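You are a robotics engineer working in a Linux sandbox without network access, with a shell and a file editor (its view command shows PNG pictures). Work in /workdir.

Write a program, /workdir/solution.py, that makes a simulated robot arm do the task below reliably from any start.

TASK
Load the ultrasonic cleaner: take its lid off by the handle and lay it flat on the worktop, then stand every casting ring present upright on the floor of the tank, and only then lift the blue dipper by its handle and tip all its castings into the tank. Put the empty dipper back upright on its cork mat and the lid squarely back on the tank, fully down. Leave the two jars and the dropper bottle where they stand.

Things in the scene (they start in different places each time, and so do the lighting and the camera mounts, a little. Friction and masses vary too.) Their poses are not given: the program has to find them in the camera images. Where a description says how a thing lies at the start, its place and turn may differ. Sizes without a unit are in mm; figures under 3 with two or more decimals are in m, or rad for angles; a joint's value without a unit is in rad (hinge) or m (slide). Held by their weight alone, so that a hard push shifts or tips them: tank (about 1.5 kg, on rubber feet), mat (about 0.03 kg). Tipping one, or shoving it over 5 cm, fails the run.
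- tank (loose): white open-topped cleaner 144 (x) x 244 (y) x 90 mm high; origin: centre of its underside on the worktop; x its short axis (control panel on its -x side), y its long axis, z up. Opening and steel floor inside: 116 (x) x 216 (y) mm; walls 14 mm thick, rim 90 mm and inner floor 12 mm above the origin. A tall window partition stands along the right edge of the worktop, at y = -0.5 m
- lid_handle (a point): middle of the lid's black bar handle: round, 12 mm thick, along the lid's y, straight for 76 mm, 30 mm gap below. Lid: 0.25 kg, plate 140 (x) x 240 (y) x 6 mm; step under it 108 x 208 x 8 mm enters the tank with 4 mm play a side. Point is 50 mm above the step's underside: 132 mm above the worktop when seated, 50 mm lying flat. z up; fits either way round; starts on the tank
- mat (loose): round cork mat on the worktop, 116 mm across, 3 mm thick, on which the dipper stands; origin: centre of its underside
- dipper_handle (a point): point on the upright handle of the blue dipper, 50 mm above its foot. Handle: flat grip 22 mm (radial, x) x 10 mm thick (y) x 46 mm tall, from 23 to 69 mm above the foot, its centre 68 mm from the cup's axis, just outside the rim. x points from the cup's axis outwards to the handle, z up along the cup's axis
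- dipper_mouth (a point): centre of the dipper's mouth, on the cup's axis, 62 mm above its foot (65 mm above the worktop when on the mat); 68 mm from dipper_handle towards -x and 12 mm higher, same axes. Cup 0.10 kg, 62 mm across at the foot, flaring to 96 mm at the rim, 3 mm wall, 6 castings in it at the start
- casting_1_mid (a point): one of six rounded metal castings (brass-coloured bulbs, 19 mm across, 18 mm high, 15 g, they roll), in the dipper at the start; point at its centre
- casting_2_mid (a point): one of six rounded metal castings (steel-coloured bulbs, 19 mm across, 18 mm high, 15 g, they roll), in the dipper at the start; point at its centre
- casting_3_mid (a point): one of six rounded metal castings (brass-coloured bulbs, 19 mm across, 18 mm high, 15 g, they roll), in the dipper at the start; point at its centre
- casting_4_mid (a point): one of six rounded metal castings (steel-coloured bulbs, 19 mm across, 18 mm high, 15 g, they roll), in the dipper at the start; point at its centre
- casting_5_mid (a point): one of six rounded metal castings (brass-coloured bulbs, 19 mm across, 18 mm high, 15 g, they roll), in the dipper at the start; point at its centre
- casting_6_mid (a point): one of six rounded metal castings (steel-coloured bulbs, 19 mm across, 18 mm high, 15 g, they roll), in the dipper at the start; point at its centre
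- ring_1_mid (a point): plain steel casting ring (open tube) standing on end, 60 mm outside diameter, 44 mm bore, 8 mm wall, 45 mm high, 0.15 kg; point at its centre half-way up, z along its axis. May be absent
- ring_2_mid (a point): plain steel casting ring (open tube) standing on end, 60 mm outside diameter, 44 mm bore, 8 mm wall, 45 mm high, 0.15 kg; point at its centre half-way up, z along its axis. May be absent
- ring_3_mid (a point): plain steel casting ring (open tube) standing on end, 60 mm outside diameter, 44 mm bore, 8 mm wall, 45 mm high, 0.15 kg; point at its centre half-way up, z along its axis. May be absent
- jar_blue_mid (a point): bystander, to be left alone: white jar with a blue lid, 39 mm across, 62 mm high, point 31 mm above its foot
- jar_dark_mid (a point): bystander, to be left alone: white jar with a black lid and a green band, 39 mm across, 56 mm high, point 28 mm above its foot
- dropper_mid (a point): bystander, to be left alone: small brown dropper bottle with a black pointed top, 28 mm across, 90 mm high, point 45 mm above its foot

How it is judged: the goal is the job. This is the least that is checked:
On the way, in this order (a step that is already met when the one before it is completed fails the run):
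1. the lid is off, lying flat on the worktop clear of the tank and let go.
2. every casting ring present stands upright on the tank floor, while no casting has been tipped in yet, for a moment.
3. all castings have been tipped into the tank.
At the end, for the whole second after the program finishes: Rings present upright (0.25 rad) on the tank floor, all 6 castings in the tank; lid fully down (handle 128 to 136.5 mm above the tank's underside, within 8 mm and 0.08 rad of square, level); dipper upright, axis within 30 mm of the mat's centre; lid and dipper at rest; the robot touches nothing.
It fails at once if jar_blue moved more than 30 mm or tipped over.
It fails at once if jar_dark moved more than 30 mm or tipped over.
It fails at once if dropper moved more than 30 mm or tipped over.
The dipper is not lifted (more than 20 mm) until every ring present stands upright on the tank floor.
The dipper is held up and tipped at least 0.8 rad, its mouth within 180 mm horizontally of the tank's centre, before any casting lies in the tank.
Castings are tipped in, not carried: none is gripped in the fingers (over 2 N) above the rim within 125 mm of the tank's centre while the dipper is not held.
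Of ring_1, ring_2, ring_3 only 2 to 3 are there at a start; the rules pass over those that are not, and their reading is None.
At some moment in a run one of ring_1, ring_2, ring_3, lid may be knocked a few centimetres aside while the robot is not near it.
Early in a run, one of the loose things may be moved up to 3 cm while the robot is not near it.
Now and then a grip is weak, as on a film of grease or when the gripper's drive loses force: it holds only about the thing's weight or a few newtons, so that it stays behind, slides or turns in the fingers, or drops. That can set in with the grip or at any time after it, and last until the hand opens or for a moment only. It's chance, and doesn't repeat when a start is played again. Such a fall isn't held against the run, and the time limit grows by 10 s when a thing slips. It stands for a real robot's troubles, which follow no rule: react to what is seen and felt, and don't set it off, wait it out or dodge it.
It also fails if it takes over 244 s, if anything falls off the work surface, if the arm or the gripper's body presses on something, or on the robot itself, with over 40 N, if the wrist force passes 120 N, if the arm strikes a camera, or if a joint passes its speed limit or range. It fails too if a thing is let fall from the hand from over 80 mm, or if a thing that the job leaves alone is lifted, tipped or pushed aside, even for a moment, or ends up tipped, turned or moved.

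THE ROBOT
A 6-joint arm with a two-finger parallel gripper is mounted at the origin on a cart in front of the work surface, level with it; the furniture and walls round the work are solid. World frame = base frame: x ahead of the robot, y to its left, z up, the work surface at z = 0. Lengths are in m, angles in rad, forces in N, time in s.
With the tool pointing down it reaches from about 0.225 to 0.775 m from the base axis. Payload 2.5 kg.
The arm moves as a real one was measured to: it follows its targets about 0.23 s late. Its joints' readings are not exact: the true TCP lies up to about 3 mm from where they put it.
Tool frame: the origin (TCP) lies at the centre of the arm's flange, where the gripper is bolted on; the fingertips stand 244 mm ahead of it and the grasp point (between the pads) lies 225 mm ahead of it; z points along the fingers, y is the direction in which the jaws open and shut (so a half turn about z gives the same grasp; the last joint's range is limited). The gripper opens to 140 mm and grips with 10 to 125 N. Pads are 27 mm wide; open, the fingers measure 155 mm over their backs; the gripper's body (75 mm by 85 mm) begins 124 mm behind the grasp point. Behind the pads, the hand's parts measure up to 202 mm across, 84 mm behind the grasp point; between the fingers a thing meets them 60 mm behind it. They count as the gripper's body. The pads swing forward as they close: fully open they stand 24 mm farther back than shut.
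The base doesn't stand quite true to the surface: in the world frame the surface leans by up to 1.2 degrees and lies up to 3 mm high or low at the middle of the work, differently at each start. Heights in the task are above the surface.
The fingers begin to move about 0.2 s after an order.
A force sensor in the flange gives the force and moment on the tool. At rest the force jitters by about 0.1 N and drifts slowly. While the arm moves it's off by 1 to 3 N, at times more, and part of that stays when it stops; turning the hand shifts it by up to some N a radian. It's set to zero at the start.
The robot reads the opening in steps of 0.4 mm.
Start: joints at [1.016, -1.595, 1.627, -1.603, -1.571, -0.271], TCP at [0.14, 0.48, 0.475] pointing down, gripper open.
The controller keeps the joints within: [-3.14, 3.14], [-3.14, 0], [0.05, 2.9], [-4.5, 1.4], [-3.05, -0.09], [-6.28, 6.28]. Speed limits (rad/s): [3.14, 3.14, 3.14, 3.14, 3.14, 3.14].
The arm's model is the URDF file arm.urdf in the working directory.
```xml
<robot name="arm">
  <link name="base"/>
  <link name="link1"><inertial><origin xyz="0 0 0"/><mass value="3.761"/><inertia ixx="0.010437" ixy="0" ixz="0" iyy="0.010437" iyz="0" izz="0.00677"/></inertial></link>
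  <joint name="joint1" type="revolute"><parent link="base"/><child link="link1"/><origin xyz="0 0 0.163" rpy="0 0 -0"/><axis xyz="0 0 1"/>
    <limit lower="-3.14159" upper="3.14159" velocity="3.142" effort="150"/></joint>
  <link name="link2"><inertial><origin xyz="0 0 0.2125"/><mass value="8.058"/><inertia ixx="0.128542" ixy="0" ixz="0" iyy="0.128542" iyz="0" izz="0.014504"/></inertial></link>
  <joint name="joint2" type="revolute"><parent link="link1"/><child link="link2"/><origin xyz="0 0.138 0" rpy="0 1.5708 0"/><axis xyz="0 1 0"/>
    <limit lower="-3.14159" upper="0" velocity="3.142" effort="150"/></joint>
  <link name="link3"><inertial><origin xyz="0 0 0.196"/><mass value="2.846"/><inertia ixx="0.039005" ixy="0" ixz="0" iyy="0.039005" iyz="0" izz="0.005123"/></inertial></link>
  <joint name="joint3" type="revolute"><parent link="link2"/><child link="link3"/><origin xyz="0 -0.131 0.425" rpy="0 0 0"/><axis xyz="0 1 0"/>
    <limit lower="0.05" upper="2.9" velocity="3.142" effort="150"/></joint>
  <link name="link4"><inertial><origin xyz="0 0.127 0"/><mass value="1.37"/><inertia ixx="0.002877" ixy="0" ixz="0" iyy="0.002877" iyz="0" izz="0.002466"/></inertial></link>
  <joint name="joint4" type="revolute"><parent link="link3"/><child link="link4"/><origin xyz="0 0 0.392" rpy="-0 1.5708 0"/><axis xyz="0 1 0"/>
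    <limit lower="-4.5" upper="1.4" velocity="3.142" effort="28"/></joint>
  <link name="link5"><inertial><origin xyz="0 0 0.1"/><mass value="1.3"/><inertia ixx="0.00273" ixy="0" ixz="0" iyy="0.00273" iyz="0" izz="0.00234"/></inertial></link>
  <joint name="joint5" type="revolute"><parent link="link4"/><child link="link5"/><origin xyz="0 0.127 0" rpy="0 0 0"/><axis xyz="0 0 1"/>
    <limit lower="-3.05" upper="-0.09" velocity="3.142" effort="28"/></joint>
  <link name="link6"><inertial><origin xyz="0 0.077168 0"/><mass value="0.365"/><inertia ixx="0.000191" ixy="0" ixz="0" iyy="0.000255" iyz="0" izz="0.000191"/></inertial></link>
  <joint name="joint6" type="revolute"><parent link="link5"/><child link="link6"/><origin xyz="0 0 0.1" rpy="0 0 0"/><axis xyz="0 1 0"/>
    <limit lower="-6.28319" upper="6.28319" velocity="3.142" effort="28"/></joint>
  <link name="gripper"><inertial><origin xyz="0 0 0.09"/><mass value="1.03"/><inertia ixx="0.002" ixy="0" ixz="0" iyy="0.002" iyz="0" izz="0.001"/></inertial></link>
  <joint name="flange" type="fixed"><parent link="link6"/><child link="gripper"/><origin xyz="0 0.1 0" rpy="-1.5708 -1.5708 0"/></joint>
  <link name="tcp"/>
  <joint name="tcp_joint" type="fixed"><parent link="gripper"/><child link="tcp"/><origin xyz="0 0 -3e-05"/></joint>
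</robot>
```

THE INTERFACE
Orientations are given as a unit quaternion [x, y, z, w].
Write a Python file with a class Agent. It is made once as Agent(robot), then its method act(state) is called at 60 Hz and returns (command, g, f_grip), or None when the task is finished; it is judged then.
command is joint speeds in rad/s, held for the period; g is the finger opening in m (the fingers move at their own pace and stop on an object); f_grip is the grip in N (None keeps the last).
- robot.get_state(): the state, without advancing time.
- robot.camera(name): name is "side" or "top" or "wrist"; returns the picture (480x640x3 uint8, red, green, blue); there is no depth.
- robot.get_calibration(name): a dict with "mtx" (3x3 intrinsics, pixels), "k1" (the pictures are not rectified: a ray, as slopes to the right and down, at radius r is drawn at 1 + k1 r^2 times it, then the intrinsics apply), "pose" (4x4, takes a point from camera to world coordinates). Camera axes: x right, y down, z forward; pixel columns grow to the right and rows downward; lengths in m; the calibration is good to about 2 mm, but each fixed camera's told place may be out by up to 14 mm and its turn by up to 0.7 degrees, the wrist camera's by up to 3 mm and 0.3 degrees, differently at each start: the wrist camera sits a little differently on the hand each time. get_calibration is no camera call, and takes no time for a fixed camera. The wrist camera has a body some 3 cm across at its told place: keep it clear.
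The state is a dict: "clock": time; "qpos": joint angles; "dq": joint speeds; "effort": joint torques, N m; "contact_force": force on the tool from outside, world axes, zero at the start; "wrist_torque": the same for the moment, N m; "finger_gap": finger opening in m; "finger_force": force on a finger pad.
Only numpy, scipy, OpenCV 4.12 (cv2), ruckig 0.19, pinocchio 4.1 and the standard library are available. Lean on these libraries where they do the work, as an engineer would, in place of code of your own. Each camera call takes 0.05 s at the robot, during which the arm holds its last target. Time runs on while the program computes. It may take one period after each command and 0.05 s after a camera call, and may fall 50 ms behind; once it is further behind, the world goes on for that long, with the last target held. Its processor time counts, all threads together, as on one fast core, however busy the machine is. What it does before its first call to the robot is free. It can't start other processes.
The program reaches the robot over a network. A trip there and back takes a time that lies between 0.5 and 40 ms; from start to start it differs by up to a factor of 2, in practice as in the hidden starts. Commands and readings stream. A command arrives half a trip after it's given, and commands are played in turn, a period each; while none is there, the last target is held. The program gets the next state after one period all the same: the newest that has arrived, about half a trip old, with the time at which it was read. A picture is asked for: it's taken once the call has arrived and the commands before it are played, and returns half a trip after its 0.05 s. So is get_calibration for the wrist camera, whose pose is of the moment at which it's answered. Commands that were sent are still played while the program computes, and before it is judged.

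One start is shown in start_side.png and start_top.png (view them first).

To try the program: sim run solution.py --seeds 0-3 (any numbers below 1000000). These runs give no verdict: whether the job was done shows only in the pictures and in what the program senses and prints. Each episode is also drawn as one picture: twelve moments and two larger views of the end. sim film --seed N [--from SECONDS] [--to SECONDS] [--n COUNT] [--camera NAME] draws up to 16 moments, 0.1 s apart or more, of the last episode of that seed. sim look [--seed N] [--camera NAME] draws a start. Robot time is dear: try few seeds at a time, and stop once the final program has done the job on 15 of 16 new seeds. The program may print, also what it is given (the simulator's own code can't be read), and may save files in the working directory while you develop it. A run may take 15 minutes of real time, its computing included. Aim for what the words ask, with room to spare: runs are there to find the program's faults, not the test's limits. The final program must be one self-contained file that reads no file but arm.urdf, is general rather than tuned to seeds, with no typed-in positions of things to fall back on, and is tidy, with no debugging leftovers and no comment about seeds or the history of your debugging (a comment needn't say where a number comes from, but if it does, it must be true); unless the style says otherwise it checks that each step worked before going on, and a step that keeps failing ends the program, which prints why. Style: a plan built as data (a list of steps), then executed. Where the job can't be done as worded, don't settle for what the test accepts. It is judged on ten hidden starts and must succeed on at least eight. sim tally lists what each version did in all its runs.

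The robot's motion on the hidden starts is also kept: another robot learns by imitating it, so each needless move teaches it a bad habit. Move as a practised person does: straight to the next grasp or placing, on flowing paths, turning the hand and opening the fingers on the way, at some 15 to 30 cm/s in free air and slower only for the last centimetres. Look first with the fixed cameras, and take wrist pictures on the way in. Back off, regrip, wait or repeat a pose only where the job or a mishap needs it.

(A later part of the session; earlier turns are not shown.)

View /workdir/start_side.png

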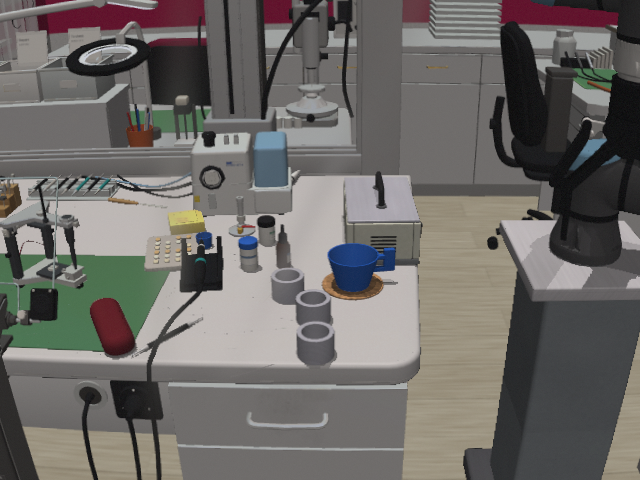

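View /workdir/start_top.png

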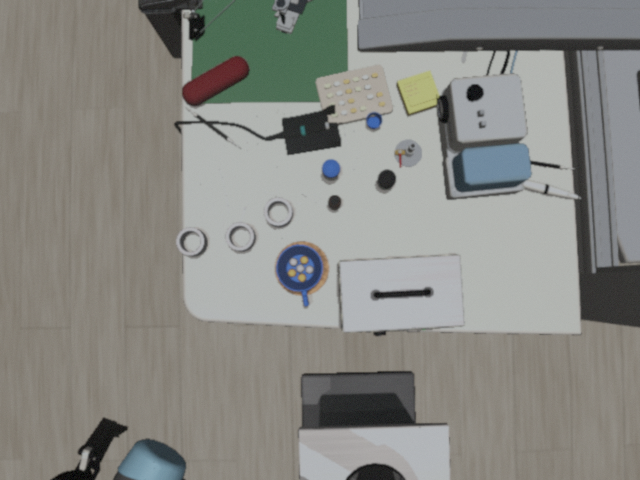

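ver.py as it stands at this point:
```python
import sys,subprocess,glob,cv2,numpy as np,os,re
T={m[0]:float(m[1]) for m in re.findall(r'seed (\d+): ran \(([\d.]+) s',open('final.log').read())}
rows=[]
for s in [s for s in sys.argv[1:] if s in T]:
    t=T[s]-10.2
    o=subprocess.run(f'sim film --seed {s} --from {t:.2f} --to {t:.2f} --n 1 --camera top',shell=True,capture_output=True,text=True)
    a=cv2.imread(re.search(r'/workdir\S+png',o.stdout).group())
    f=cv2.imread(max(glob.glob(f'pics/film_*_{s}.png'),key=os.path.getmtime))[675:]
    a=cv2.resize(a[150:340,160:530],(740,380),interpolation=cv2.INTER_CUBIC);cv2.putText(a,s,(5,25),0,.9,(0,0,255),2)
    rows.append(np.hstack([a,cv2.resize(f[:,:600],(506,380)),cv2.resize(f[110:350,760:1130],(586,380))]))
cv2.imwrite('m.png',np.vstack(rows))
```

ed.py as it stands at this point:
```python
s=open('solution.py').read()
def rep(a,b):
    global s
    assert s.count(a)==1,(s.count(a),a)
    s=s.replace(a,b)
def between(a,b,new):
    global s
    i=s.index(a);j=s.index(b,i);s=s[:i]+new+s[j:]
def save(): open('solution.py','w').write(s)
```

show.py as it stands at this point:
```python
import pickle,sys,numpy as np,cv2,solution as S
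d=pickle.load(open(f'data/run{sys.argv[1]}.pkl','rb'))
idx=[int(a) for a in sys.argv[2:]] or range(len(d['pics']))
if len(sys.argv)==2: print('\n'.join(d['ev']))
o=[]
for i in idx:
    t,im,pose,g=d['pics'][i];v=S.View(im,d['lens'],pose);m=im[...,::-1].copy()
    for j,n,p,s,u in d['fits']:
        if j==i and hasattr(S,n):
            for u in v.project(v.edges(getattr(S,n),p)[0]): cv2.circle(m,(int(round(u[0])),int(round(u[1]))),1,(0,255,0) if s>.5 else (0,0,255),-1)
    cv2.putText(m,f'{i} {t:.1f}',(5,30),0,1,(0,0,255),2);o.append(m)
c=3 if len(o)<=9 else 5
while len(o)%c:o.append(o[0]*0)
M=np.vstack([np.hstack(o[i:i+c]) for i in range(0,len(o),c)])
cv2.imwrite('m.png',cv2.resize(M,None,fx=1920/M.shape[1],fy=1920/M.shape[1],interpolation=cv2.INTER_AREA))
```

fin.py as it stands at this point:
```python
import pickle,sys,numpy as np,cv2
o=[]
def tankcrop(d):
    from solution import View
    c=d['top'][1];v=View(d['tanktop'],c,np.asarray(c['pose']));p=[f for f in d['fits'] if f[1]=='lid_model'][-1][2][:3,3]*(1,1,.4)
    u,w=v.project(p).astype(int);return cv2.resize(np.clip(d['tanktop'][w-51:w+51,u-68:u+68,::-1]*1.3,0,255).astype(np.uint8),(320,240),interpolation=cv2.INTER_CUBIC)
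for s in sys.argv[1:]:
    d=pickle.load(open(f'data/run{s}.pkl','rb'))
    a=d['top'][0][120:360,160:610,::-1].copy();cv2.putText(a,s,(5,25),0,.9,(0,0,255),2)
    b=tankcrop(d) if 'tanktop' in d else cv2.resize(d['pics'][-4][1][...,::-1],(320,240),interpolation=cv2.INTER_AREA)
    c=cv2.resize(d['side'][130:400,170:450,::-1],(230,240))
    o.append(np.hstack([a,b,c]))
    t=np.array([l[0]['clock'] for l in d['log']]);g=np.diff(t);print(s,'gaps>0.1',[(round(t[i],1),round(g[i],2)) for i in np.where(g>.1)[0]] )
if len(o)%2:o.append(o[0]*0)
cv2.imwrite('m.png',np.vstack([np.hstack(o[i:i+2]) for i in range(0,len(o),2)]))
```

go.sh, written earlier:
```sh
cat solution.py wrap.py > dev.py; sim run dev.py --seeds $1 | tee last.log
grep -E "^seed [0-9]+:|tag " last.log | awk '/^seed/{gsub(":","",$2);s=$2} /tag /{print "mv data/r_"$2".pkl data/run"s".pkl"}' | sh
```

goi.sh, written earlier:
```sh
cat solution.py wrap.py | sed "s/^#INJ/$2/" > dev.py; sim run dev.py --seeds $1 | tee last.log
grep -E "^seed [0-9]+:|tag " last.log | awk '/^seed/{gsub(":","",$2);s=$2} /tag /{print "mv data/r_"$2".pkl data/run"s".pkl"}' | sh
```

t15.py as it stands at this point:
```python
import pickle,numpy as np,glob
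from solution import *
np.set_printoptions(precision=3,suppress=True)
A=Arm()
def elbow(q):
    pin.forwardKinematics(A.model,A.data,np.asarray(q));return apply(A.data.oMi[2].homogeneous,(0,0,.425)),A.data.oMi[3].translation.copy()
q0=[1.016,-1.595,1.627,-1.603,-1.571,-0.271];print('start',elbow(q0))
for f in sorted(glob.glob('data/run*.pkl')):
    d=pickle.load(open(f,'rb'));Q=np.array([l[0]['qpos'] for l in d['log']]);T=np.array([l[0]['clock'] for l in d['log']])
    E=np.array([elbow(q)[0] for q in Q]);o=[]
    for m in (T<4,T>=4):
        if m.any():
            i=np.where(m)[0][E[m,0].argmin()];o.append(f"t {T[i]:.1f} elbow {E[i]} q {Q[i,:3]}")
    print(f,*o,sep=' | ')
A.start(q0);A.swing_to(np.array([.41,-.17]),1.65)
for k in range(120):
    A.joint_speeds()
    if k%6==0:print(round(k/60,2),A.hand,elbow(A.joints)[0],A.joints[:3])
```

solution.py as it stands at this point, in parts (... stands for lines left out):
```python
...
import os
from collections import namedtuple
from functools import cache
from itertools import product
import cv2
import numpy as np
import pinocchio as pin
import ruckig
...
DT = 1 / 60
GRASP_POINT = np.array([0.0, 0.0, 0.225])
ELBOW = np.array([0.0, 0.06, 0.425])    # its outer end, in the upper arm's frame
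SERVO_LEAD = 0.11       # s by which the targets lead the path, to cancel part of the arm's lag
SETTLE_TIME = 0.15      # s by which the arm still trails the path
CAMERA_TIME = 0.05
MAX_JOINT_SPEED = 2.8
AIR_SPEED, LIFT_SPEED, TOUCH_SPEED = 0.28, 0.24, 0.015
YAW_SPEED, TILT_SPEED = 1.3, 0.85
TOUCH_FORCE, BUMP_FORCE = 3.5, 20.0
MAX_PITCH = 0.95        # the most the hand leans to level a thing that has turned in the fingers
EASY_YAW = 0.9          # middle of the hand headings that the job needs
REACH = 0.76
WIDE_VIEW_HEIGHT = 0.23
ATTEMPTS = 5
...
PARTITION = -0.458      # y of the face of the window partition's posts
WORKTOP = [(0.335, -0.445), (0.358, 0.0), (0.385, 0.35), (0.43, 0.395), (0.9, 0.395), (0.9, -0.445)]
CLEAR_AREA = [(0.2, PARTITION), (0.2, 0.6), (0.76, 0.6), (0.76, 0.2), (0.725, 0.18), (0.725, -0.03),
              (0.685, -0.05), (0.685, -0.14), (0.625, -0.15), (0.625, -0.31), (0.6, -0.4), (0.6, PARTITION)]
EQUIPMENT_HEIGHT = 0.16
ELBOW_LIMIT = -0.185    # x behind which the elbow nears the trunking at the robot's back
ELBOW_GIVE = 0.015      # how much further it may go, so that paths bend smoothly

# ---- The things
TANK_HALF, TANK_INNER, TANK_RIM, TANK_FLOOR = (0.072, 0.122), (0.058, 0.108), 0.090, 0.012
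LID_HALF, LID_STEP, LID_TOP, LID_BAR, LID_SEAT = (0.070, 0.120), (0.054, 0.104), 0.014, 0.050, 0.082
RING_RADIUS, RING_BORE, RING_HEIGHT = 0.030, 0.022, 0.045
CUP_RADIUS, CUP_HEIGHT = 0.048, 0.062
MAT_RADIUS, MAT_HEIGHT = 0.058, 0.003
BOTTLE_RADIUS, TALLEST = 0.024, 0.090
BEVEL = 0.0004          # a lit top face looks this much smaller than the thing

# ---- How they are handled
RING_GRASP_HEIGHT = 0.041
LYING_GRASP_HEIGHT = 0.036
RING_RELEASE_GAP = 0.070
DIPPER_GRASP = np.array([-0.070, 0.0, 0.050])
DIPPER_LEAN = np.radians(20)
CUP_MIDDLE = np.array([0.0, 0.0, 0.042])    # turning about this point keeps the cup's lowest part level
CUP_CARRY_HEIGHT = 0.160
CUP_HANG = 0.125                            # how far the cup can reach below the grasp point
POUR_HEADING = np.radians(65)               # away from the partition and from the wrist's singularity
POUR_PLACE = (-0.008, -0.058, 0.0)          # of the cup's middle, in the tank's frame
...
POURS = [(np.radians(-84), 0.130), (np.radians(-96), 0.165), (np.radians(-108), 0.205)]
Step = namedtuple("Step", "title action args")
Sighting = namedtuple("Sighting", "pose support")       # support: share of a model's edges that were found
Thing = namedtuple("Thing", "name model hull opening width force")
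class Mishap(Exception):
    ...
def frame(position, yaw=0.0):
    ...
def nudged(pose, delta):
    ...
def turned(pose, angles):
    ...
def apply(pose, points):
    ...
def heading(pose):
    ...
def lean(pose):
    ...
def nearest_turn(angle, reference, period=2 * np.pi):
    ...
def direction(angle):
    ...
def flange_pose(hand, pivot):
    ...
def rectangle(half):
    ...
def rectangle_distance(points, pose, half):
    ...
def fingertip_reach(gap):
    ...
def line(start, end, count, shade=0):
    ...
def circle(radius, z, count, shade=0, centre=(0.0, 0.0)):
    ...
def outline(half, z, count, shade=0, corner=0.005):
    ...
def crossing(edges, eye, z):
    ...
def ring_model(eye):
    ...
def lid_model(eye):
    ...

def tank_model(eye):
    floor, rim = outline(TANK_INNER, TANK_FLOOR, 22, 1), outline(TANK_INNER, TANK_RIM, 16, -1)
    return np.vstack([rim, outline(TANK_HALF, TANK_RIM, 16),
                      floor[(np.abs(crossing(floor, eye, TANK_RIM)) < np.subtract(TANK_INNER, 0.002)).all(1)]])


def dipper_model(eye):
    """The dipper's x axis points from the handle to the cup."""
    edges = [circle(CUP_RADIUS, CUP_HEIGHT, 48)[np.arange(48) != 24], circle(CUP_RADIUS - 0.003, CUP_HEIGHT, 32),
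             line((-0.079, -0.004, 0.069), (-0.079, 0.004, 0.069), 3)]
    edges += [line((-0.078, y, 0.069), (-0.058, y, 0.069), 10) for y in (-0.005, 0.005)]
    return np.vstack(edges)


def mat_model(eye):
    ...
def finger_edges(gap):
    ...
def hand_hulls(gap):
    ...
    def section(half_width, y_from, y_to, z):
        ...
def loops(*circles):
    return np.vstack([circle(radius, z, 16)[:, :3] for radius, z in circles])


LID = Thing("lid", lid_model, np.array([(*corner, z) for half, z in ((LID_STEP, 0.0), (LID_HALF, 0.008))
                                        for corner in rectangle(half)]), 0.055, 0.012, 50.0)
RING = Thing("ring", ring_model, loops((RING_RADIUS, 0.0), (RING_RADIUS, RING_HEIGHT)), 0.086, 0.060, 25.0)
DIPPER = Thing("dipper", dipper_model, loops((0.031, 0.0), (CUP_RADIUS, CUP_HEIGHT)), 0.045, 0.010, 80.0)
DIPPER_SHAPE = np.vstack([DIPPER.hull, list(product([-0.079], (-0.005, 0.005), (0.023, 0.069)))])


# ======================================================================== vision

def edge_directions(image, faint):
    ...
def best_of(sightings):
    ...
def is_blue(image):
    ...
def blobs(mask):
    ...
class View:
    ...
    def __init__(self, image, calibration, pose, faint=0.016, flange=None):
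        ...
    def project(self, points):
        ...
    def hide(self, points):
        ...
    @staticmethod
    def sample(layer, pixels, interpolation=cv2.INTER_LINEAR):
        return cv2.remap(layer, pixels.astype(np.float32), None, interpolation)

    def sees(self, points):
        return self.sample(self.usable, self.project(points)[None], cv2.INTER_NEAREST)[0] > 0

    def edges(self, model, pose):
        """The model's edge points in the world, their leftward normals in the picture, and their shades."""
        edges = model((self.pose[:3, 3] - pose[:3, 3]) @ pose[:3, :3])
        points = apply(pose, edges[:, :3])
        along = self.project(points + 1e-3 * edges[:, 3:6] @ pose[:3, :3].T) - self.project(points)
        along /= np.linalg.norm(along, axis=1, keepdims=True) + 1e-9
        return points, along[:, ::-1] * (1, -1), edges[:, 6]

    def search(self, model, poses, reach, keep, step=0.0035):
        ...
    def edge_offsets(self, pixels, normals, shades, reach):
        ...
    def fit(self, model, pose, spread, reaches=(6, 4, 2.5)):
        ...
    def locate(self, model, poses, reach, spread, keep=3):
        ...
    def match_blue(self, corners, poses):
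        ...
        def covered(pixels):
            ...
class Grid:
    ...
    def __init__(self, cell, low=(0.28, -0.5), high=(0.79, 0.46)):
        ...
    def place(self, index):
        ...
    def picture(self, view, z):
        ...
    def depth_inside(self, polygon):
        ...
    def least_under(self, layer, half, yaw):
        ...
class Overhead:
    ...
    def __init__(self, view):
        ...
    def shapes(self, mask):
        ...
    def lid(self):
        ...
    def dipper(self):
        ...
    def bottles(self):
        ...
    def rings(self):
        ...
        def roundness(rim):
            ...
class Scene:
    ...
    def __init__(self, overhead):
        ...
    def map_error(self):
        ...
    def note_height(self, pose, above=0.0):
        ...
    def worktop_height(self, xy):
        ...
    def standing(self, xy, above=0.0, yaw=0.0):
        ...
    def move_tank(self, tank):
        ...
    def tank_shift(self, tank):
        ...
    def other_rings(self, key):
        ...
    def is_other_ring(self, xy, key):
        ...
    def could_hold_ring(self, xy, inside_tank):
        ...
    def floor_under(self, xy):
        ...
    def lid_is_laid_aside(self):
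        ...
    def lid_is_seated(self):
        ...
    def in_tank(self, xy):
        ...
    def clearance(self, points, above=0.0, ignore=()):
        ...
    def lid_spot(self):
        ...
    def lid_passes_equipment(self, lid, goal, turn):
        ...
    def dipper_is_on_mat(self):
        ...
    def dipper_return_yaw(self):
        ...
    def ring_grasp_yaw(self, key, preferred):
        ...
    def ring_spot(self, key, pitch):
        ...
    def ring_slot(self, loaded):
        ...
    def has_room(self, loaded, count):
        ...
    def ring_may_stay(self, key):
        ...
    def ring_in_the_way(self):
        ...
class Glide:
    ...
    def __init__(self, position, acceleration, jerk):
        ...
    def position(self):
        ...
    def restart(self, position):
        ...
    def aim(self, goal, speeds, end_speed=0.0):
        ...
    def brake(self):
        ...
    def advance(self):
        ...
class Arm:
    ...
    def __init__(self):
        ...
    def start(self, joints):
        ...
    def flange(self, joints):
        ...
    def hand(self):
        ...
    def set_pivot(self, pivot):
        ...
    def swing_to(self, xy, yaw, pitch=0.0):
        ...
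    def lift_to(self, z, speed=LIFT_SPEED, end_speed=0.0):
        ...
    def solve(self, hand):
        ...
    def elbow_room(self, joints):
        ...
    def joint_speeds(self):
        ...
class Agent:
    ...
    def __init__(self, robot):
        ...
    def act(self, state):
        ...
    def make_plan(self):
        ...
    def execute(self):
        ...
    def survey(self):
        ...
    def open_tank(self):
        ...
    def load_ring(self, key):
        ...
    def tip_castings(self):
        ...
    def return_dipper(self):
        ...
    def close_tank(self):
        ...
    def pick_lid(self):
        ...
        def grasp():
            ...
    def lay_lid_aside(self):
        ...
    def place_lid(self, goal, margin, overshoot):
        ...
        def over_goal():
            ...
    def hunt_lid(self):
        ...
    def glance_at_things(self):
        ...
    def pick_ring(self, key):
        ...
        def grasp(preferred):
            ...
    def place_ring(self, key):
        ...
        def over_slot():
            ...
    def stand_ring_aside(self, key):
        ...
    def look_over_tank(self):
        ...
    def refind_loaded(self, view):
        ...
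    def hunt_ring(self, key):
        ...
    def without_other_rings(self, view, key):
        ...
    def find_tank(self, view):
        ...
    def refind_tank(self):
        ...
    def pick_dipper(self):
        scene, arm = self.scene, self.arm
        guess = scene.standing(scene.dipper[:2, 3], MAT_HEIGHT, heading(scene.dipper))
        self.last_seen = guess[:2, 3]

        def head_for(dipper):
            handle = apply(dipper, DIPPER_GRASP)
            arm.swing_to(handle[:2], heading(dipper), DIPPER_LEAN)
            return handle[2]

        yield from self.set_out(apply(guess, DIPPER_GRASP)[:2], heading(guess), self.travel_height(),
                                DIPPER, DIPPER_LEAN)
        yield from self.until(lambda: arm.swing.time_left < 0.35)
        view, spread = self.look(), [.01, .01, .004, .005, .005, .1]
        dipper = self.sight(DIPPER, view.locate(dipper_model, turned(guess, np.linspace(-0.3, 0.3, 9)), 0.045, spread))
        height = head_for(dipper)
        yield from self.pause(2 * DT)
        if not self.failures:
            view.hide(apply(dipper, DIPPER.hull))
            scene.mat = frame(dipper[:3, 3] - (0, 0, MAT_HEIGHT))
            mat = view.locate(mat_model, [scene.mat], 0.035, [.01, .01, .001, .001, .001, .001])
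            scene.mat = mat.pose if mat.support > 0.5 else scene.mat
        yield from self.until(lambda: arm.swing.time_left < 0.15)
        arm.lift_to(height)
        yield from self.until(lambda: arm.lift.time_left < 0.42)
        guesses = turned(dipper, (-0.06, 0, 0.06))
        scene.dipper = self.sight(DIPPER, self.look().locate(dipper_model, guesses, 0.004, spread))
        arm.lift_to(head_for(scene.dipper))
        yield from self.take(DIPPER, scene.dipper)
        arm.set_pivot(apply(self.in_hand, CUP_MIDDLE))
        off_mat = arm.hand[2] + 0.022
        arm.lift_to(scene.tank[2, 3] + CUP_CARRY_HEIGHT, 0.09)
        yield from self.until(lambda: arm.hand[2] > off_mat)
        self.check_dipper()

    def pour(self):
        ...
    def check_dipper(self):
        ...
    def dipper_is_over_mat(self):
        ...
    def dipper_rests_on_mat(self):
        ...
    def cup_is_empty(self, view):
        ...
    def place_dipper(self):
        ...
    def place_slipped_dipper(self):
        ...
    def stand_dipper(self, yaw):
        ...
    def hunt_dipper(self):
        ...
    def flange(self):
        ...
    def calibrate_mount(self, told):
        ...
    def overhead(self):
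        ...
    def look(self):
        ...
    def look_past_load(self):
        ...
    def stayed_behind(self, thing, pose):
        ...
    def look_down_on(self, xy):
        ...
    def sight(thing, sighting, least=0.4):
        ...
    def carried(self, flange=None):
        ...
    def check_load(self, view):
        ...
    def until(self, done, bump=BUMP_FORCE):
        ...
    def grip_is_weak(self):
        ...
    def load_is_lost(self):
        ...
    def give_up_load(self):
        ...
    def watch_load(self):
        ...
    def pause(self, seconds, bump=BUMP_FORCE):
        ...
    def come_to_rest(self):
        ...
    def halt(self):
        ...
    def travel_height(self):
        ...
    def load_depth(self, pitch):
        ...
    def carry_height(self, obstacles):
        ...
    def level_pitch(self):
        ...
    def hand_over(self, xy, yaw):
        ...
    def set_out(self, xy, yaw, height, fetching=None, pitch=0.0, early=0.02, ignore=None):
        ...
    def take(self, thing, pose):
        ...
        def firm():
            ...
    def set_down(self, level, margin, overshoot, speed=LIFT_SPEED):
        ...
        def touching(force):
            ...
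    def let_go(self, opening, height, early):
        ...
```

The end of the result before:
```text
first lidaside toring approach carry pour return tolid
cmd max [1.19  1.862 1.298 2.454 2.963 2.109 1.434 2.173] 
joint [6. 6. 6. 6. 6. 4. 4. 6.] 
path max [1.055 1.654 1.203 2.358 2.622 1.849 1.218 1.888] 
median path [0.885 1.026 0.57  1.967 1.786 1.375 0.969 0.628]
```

```bash
cd /workdir; sim run solution.py --seeds 211-214 | tee -a final.log | grep -v drawn; sim tally | tail -1; python ver.py 211 212 213 214
```

View /workdir/m.png

```text
seed 211: ran (42.17 s, 0.4 s of it while the program computed)
  peaks (forces smoothed over 0.04 s; joint_speed as a share of its limit): {'wrist_N': 19.22, 'joint_speed': 0.76}
  printed:
    Done.
seed 212: ran (58.28 s, 0.65 s of it while the program computed)
  peaks (forces smoothed over 0.04 s; joint_speed as a share of its limit): {'wrist_N': 16.72, 'joint_speed': 0.46}
  printed:
    10.3 s, stand ring 1 in the tank: the ring is not where it was expected
    17.1 s, stand ring 2 in the tank: the ring is not where it was expected
    25.4 s, stand ring 3 in the tank: the ring is not where it was expected
    50.4 s, put the lid on the tank: the lid slipped from the fingers
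    Done.
seed 213: ran (45.02 s, 0.44 s of it while the program computed)
  peaks (forces smoothed over 0.04 s; joint_speed as a share of its limit): {'wrist_N': 15.91, 'joint_speed': 0.5}
  printed:
    Done.
seed 214: ran (35.13 s, 0.84 s of it while the program computed)
  peaks (forces smoothed over 0.04 s; joint_speed as a share of its limit): {'wrist_N': 51.68, 'joint_speed': 0.72}
  printed:
    29.7 s, tip the castings in: the hand bumped into something
    32.1 s, tip the castings in: the dipper is not where it was expected
    32.6 s, tip the castings in: the dipper is not where it was expected
    33.1 s, tip the castings in: the dipper is not where it was expected
    33.6 s, tip the castings in: the dipper is not where it was expected
    Stopped: could not tip the castings in in 5 attempts.
4 run
version 25, solution.py as it stands: 8 runs, on seeds 207-214; peak wrist force 52 N, highest fall 774 mm, largest shift of a thing to be left alone 0 mm
```

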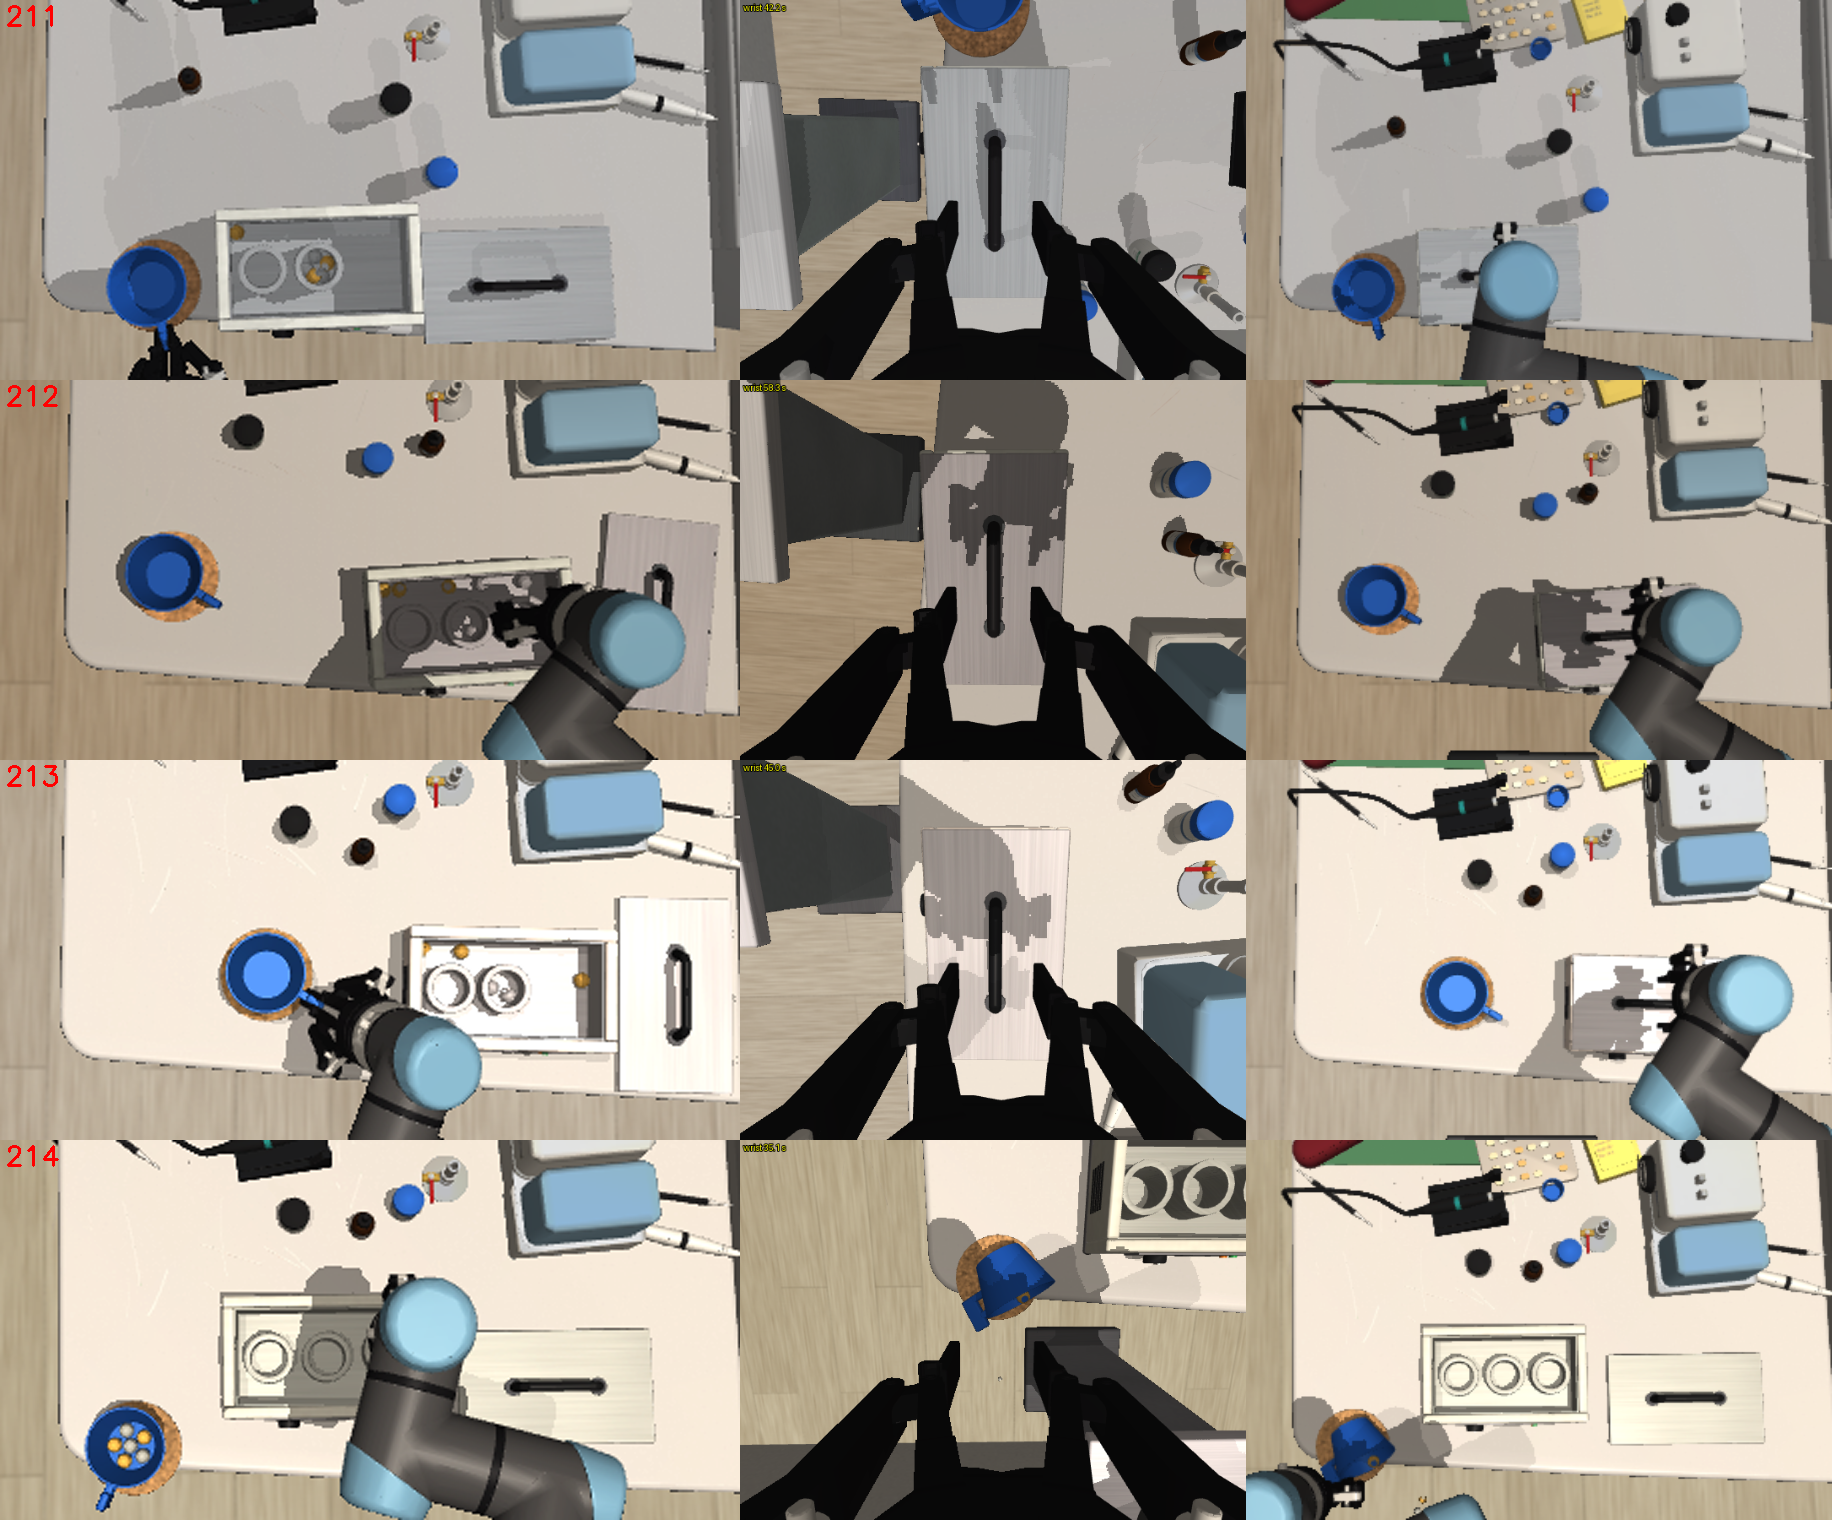

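```bash
cd /workdir; f(){ sim film "$@" | grep -o '/workdir\S*png'; }; cp $(f --seed 214 --from 28.4 --to 30.0 --n 16 --camera wrist) m2.png; A=$(f --seed 212 --from 10.25 --to 17.05 --n 2 --camera wrist); cp $A m3.png
```

View /workdir/m2.png

View /workdir/m3.png

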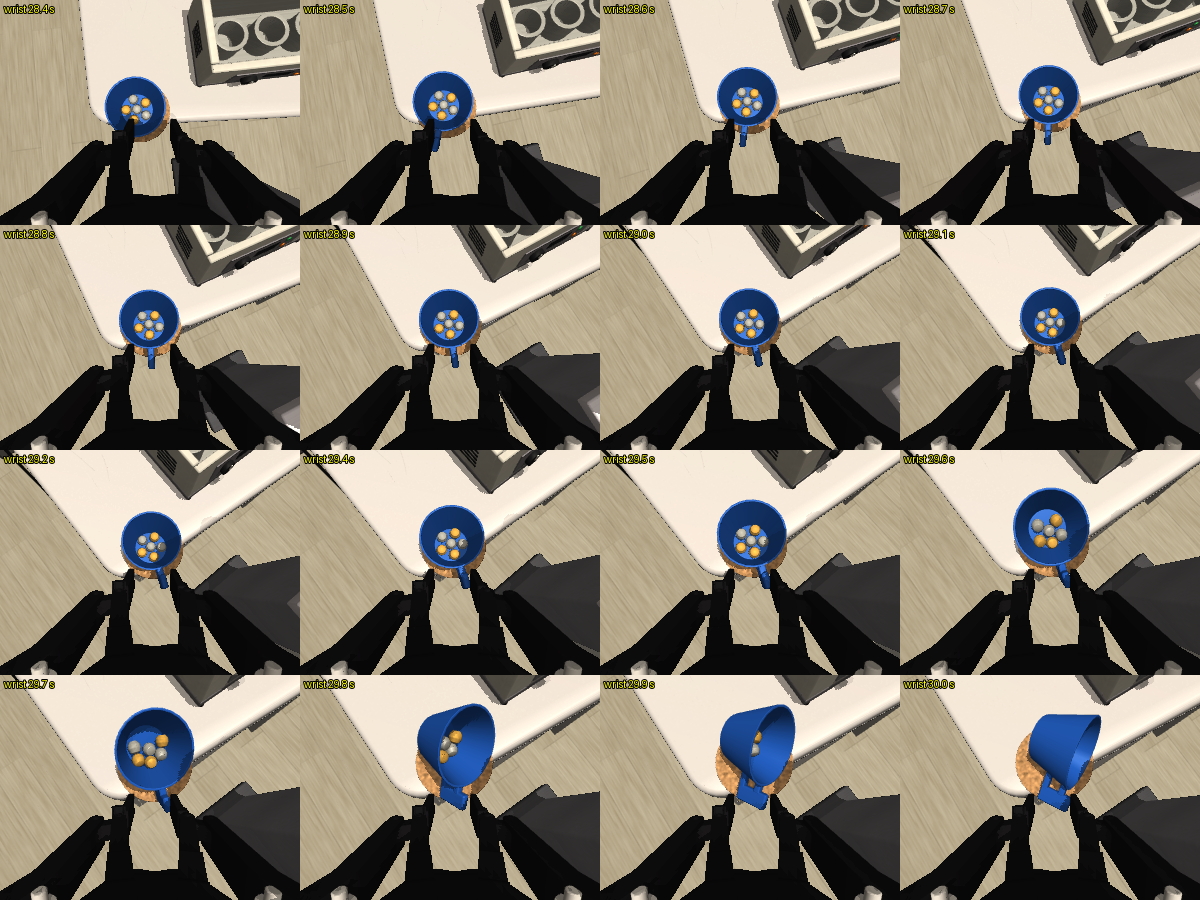

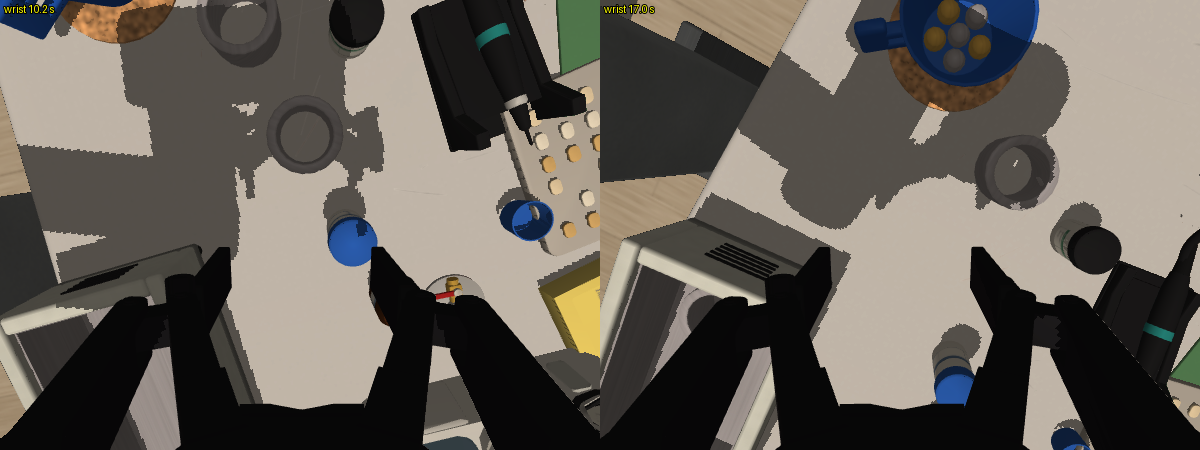

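```bash
cd /workdir; cp solution.py v5.py; cat > e12.py <<'E'
from ed import *
rep('''        view, spread = self.look(), [.01, .01, .004, .005, .005, .1]
        dipper = self.sight(DIPPER, view.locate(dipper_model, turned(guess, np.linspace(-0.3, 0.3, 9)), 0.045, spread))
''','''        view, spread, turns = self.look(), [.01, .01, .004, .005, .005, .1], np.linspace(-0.3, 0.3, 9)
        dipper = self.sight(DIPPER, view.locate(dipper_model, turned(guess, turns), 0.045, spread))
        if not view.shows_blue(apply(dipper, HANDLE_TOP)):      # a finger may hide the handle until the hand arrives
            guess = frame(dipper[:3, 3], heading(guess))
            head_for(guess)
            yield from self.until(lambda: arm.swing.time_left == 0)
            view = self.look()
            dipper = self.sight(DIPPER, view.locate(dipper_model, turned(guess, turns), 0.007, spread))
            if not view.shows_blue(apply(dipper, HANDLE_TOP)):
                raise Mishap("the dipper's handle is not where it was expected")
''')
rep('''    def edges(self, model, pose):''','''    def shows_blue(self, points):
        return self.sees(points).all() and is_blue(self.sample(self.image, self.project(points)[None])).all()

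    def edges(self, model, pose):''')
rep('''MAT_RADIUS, MAT_HEIGHT =''','''HANDLE_TOP = [(x, 0.0, 0.069) for x in (-0.075, -0.068, -0.061)]
MAT_RADIUS, MAT_HEIGHT =''')
save()
E
python e12.py; awk 'length>120' solution.py; python - <<'E'
import pickle,glob,numpy as np
from solution import *
for f in sorted(glob.glob('data/run*.pkl')):
    d=pickle.load(open(f,'rb'));F=[x for x in d['fits'] if x[1]=='dipper_model']
    if len(F)<3:continue
    x=F[1];v=View(d['pics'][x[0]][1],d['lens'],d['pics'][x[0]][2]);v.usable=np.zeros_like(v.usable)+1;fl=v.pose@np.linalg.inv(d['mount'])
    for h in hand_hulls(d['pics'][x[0]][3]):v.hide(apply(fl,h))
    print(f,v.shows_blue(apply(x[2],HANDLE_TOP)),v.sees(apply(F[2][2],HANDLE_TOP)),[round(float(heading(y[2])),2) for y in F[:3]],round(F[0][3],2))
E
sh goi.sh 212 "_Base.tip_castings=lambda s:1\/0" | grep -E "seed|stand"; sh go.sh 214;  python show.py 212 | grep ring_ | awk '$NF>0.36'| cut -c1-100; python show.py 214 | grep -E "dipper|TOUCH"; python fin.py 214
```

```text
data/run0.pkl False [False False False] [-0.57, -0.45, -0.43] 0.9
data/run1.pkl False [False  True  True] [0.21, 0.21, 0.21] 0.91
data/run10.pkl True [ True  True  True] [0.82, 0.86, 0.86] 0.87
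data/run101.pkl True [ True  True  True] [0.36, 0.37, 0.37] 0.91
data/run111.pkl True [ True  True  True] [0.36, 0.36, 0.35] 0.91
data/run12.pkl True [ True  True  True] [0.6, 0.6, 0.6] 0.96
data/run13.pkl True [ True  True  True] [-0.07, -0.07, -0.08] 0.91
data/run14.pkl False [False False  True] [-0.0, -0.06, -0.0] 0.91
data/run2.pkl True [ True  True  True] [0.24, 0.25, 0.24] 0.68
data/run3.pkl False [ True  True  True] [0.05, 0.11, 0.1] 0.85
data/run4.pkl False [False  True  True] [-0.07, -0.07, -0.07] 0.89
data/run5.pkl True [ True  True  True] [0.65, 0.74, 0.71] 0.87
data/run6.pkl True [ True  True  True] [0.79, 0.79, 0.79] 0.9
data/run7.pkl True [ True  True  True] [0.24, 0.21, 0.21] 0.73
data/run8.pkl False [False  True  True] [0.04, 0.05, 0.03] 0.89
data/run9.pkl False [ True  True  True] [0.76, 0.86, 0.75] 0.91
seed 212: ran (40.77 s, 0.62 s of it while the program computed)
    10.0 s, stand ring 1 in the tank: the ring is not where it was expected
    12.6 s, stand ring 1 in the tank: the ring slipped from the fingers
    20.8 s, stand ring 2 in the tank: the ring is not where it was expected
    30.7 s, stand ring 3 in the tank: the ring is not where it was expected
seed 212 drawn, picture: /workdir/pics/film_113_212.png
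seed 214: ran (47.88 s, 0.36 s of it while the program computed)
  peaks (forces smoothed over 0.04 s; joint_speed as a share of its limit): {'wrist_N': 12.82, 'joint_speed': 0.81}
  printed:
    Done.
    tag 1c05b2
seed 214 drawn, picture: /workdir/pics/film_114_214.png
1 run
2.28 pic0 ring_model [ 0.6026  0.1869 -0.0023] yaw -0.000 lean 0.000 s 0.51
2.32 pic0 ring_model [ 0.6361  0.0873 -0.0025] yaw 0.000 lean 0.000 s 0.63
10.00 pic5 ring_model [ 0.6267  0.0963 -0.001 ] yaw -0.000 lean 0.000 s 0.44
10.80 pic6 ring_model [ 0.6275  0.0911 -0.0004] yaw -0.000 lean 0.027 s 0.77
11.18 pic7 ring_model [ 0.6263  0.0919 -0.0011] yaw 0.000 lean 0.000 s 0.68
14.28 pic8 ring_model [ 0.6116  0.0918 -0.0033] yaw 0.000 lean 0.000 s 0.77
14.28 pic8 ring_model [ 0.6119  0.0836 -0.0019] yaw 0.000 lean 0.000 s 0.37
14.28 pic8 ring_model [ 0.6012  0.1757 -0.0012] yaw -0.000 lean 0.000 s 0.38
14.28 pic8 ring_model [0.612  0.0926 0.0049] yaw -0.000 lean 0.000 s 0.67
15.02 pic9 ring_model [ 0.6116  0.0934 -0.003 ] yaw 0.000 lean 0.000 s 0.63
17.90 pic10 ring_model [ 0.4479 -0.0334  0.1148] yaw -0.001 lean 0.031 s 0.70
19.72 pic11 ring_model [ 0.4367 -0.0407  0.012 ] yaw -0.000 lean 0.031 s 0.70
20.77 pic12 ring_model [ 0.606   0.189  -0.0022] yaw -0.000 lean 0.000 s 0.39
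21.57 pic13 ring_model [ 0.5993  0.1884 -0.0013] yaw -0.000 lean 0.029 s 0.71
21.90 pic14 ring_model [ 0.5984  0.1893 -0.0015] yaw -0.000 lean 0.000 s 0.60
25.12 pic15 ring_model [ 0.4481 -0.1008  0.1122] yaw -0.506 lean 0.035 s 0.78
25.12 pic15 ring_model [ 0.4356 -0.0414  0.0121] yaw -0.000 lean 0.031 s 0.58
25.12 pic15 ring_model [ 0.4353 -0.0409  0.0089] yaw 0.081 lean 0.016 s 0.55
26.31 pic16 ring_model [ 0.4504 -0.2041  0.1899] yaw -0.522 lean 0.035 s 0.73
26.31 pic16 ring_model [ 0.4351 -0.0413  0.0116] yaw -0.000 lean 0.031 s 0.77
28.77 pic17 ring_model [ 0.4422 -0.1103  0.0122] yaw -0.000 lean 0.025 s 0.72
30.66 pic18 ring_model [ 0.554   0.3861 -0.0019] yaw -0.000 lean 0.000 s 0.40
32.61 pic20 ring_model [ 0.5544  0.3855 -0.002 ] yaw -0.000 lean 0.000 s 0.60
32.61 pic20 ring_model [ 0.5468  0.3884 -0.0032] yaw 0.000 lean 0.000 s 0.37
32.61 pic20 ring_model [0.5551 0.3855 0.0053] yaw 0.000 lean 0.000 s 0.55
33.44 pic21 ring_model [ 0.554   0.3869 -0.0039] yaw -0.000 lean 0.000 s 0.57
37.62 pic22 ring_model [ 0.4502 -0.1689  0.1126] yaw -0.001 lean 0.027 s 0.70
37.62 pic22 ring_model [ 0.435  -0.0424  0.0112] yaw -0.000 lean 0.031 s 0.66
37.62 pic22 ring_model [ 0.4413 -0.1121  0.012 ] yaw -0.000 lean 0.026 s 0.59
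39.37 pic23 ring_model [ 0.4481 -0.18    0.0136] yaw -0.000 lean 0.027 s 0.84
2.20 pic0 dipper_model [0.4049 0.3061 0.0012] yaw -0.380 lean 0.000 s 0.92
7.46 TOUCH err -8.0 mm at [ 0.4999 -0.2199 -0.0099]
13.78 TOUCH err 1.8 mm at [0.5077 0.1342 0.0107]
19.20 TOUCH err 1.2 mm at [0.5078 0.0642 0.0095]
25.86 TOUCH err -0.4 mm at [ 0.5078 -0.0057  0.0082]
28.32 pic14 dipper_model [0.4048 0.3081 0.0026] yaw -0.455 lean 0.000 s 0.92
28.73 pic15 dipper_model [0.4051 0.3085 0.0029] yaw -0.384 lean 0.000 s 0.93
29.11 pic16 dipper_model [0.4052 0.3085 0.0027] yaw -0.389 lean 0.001 s 0.94
30.23 pic17 dipper_model [0.4054 0.3087 0.0162] yaw -0.389 lean 0.003 s 0.88
31.70 pic18 dipper_model [0.4666 0.0612 0.1183] yaw 0.795 lean 0.464 s 0.87
33.95 pic19 dipper_model [ 0.4832 -0.0291  0.134 ] yaw 1.137 lean 1.795 s 0.80
36.40 pic20 dipper_model [0.4121 0.2504 0.1164] yaw 1.062 lean 0.278 s 0.88
37.94 TOUCH err -1.0 mm at [0.4023 0.3058 0.0018]
38.61 pic21 dipper_model [0.4027 0.3058 0.0023] yaw 1.047 lean 0.012 s 0.92
45.36 TOUCH err -2.2 mm at [0.5067 0.0652 0.0774]
214 gaps>0.1 [(np.float64(0.0), np.float64(0.48))]
```

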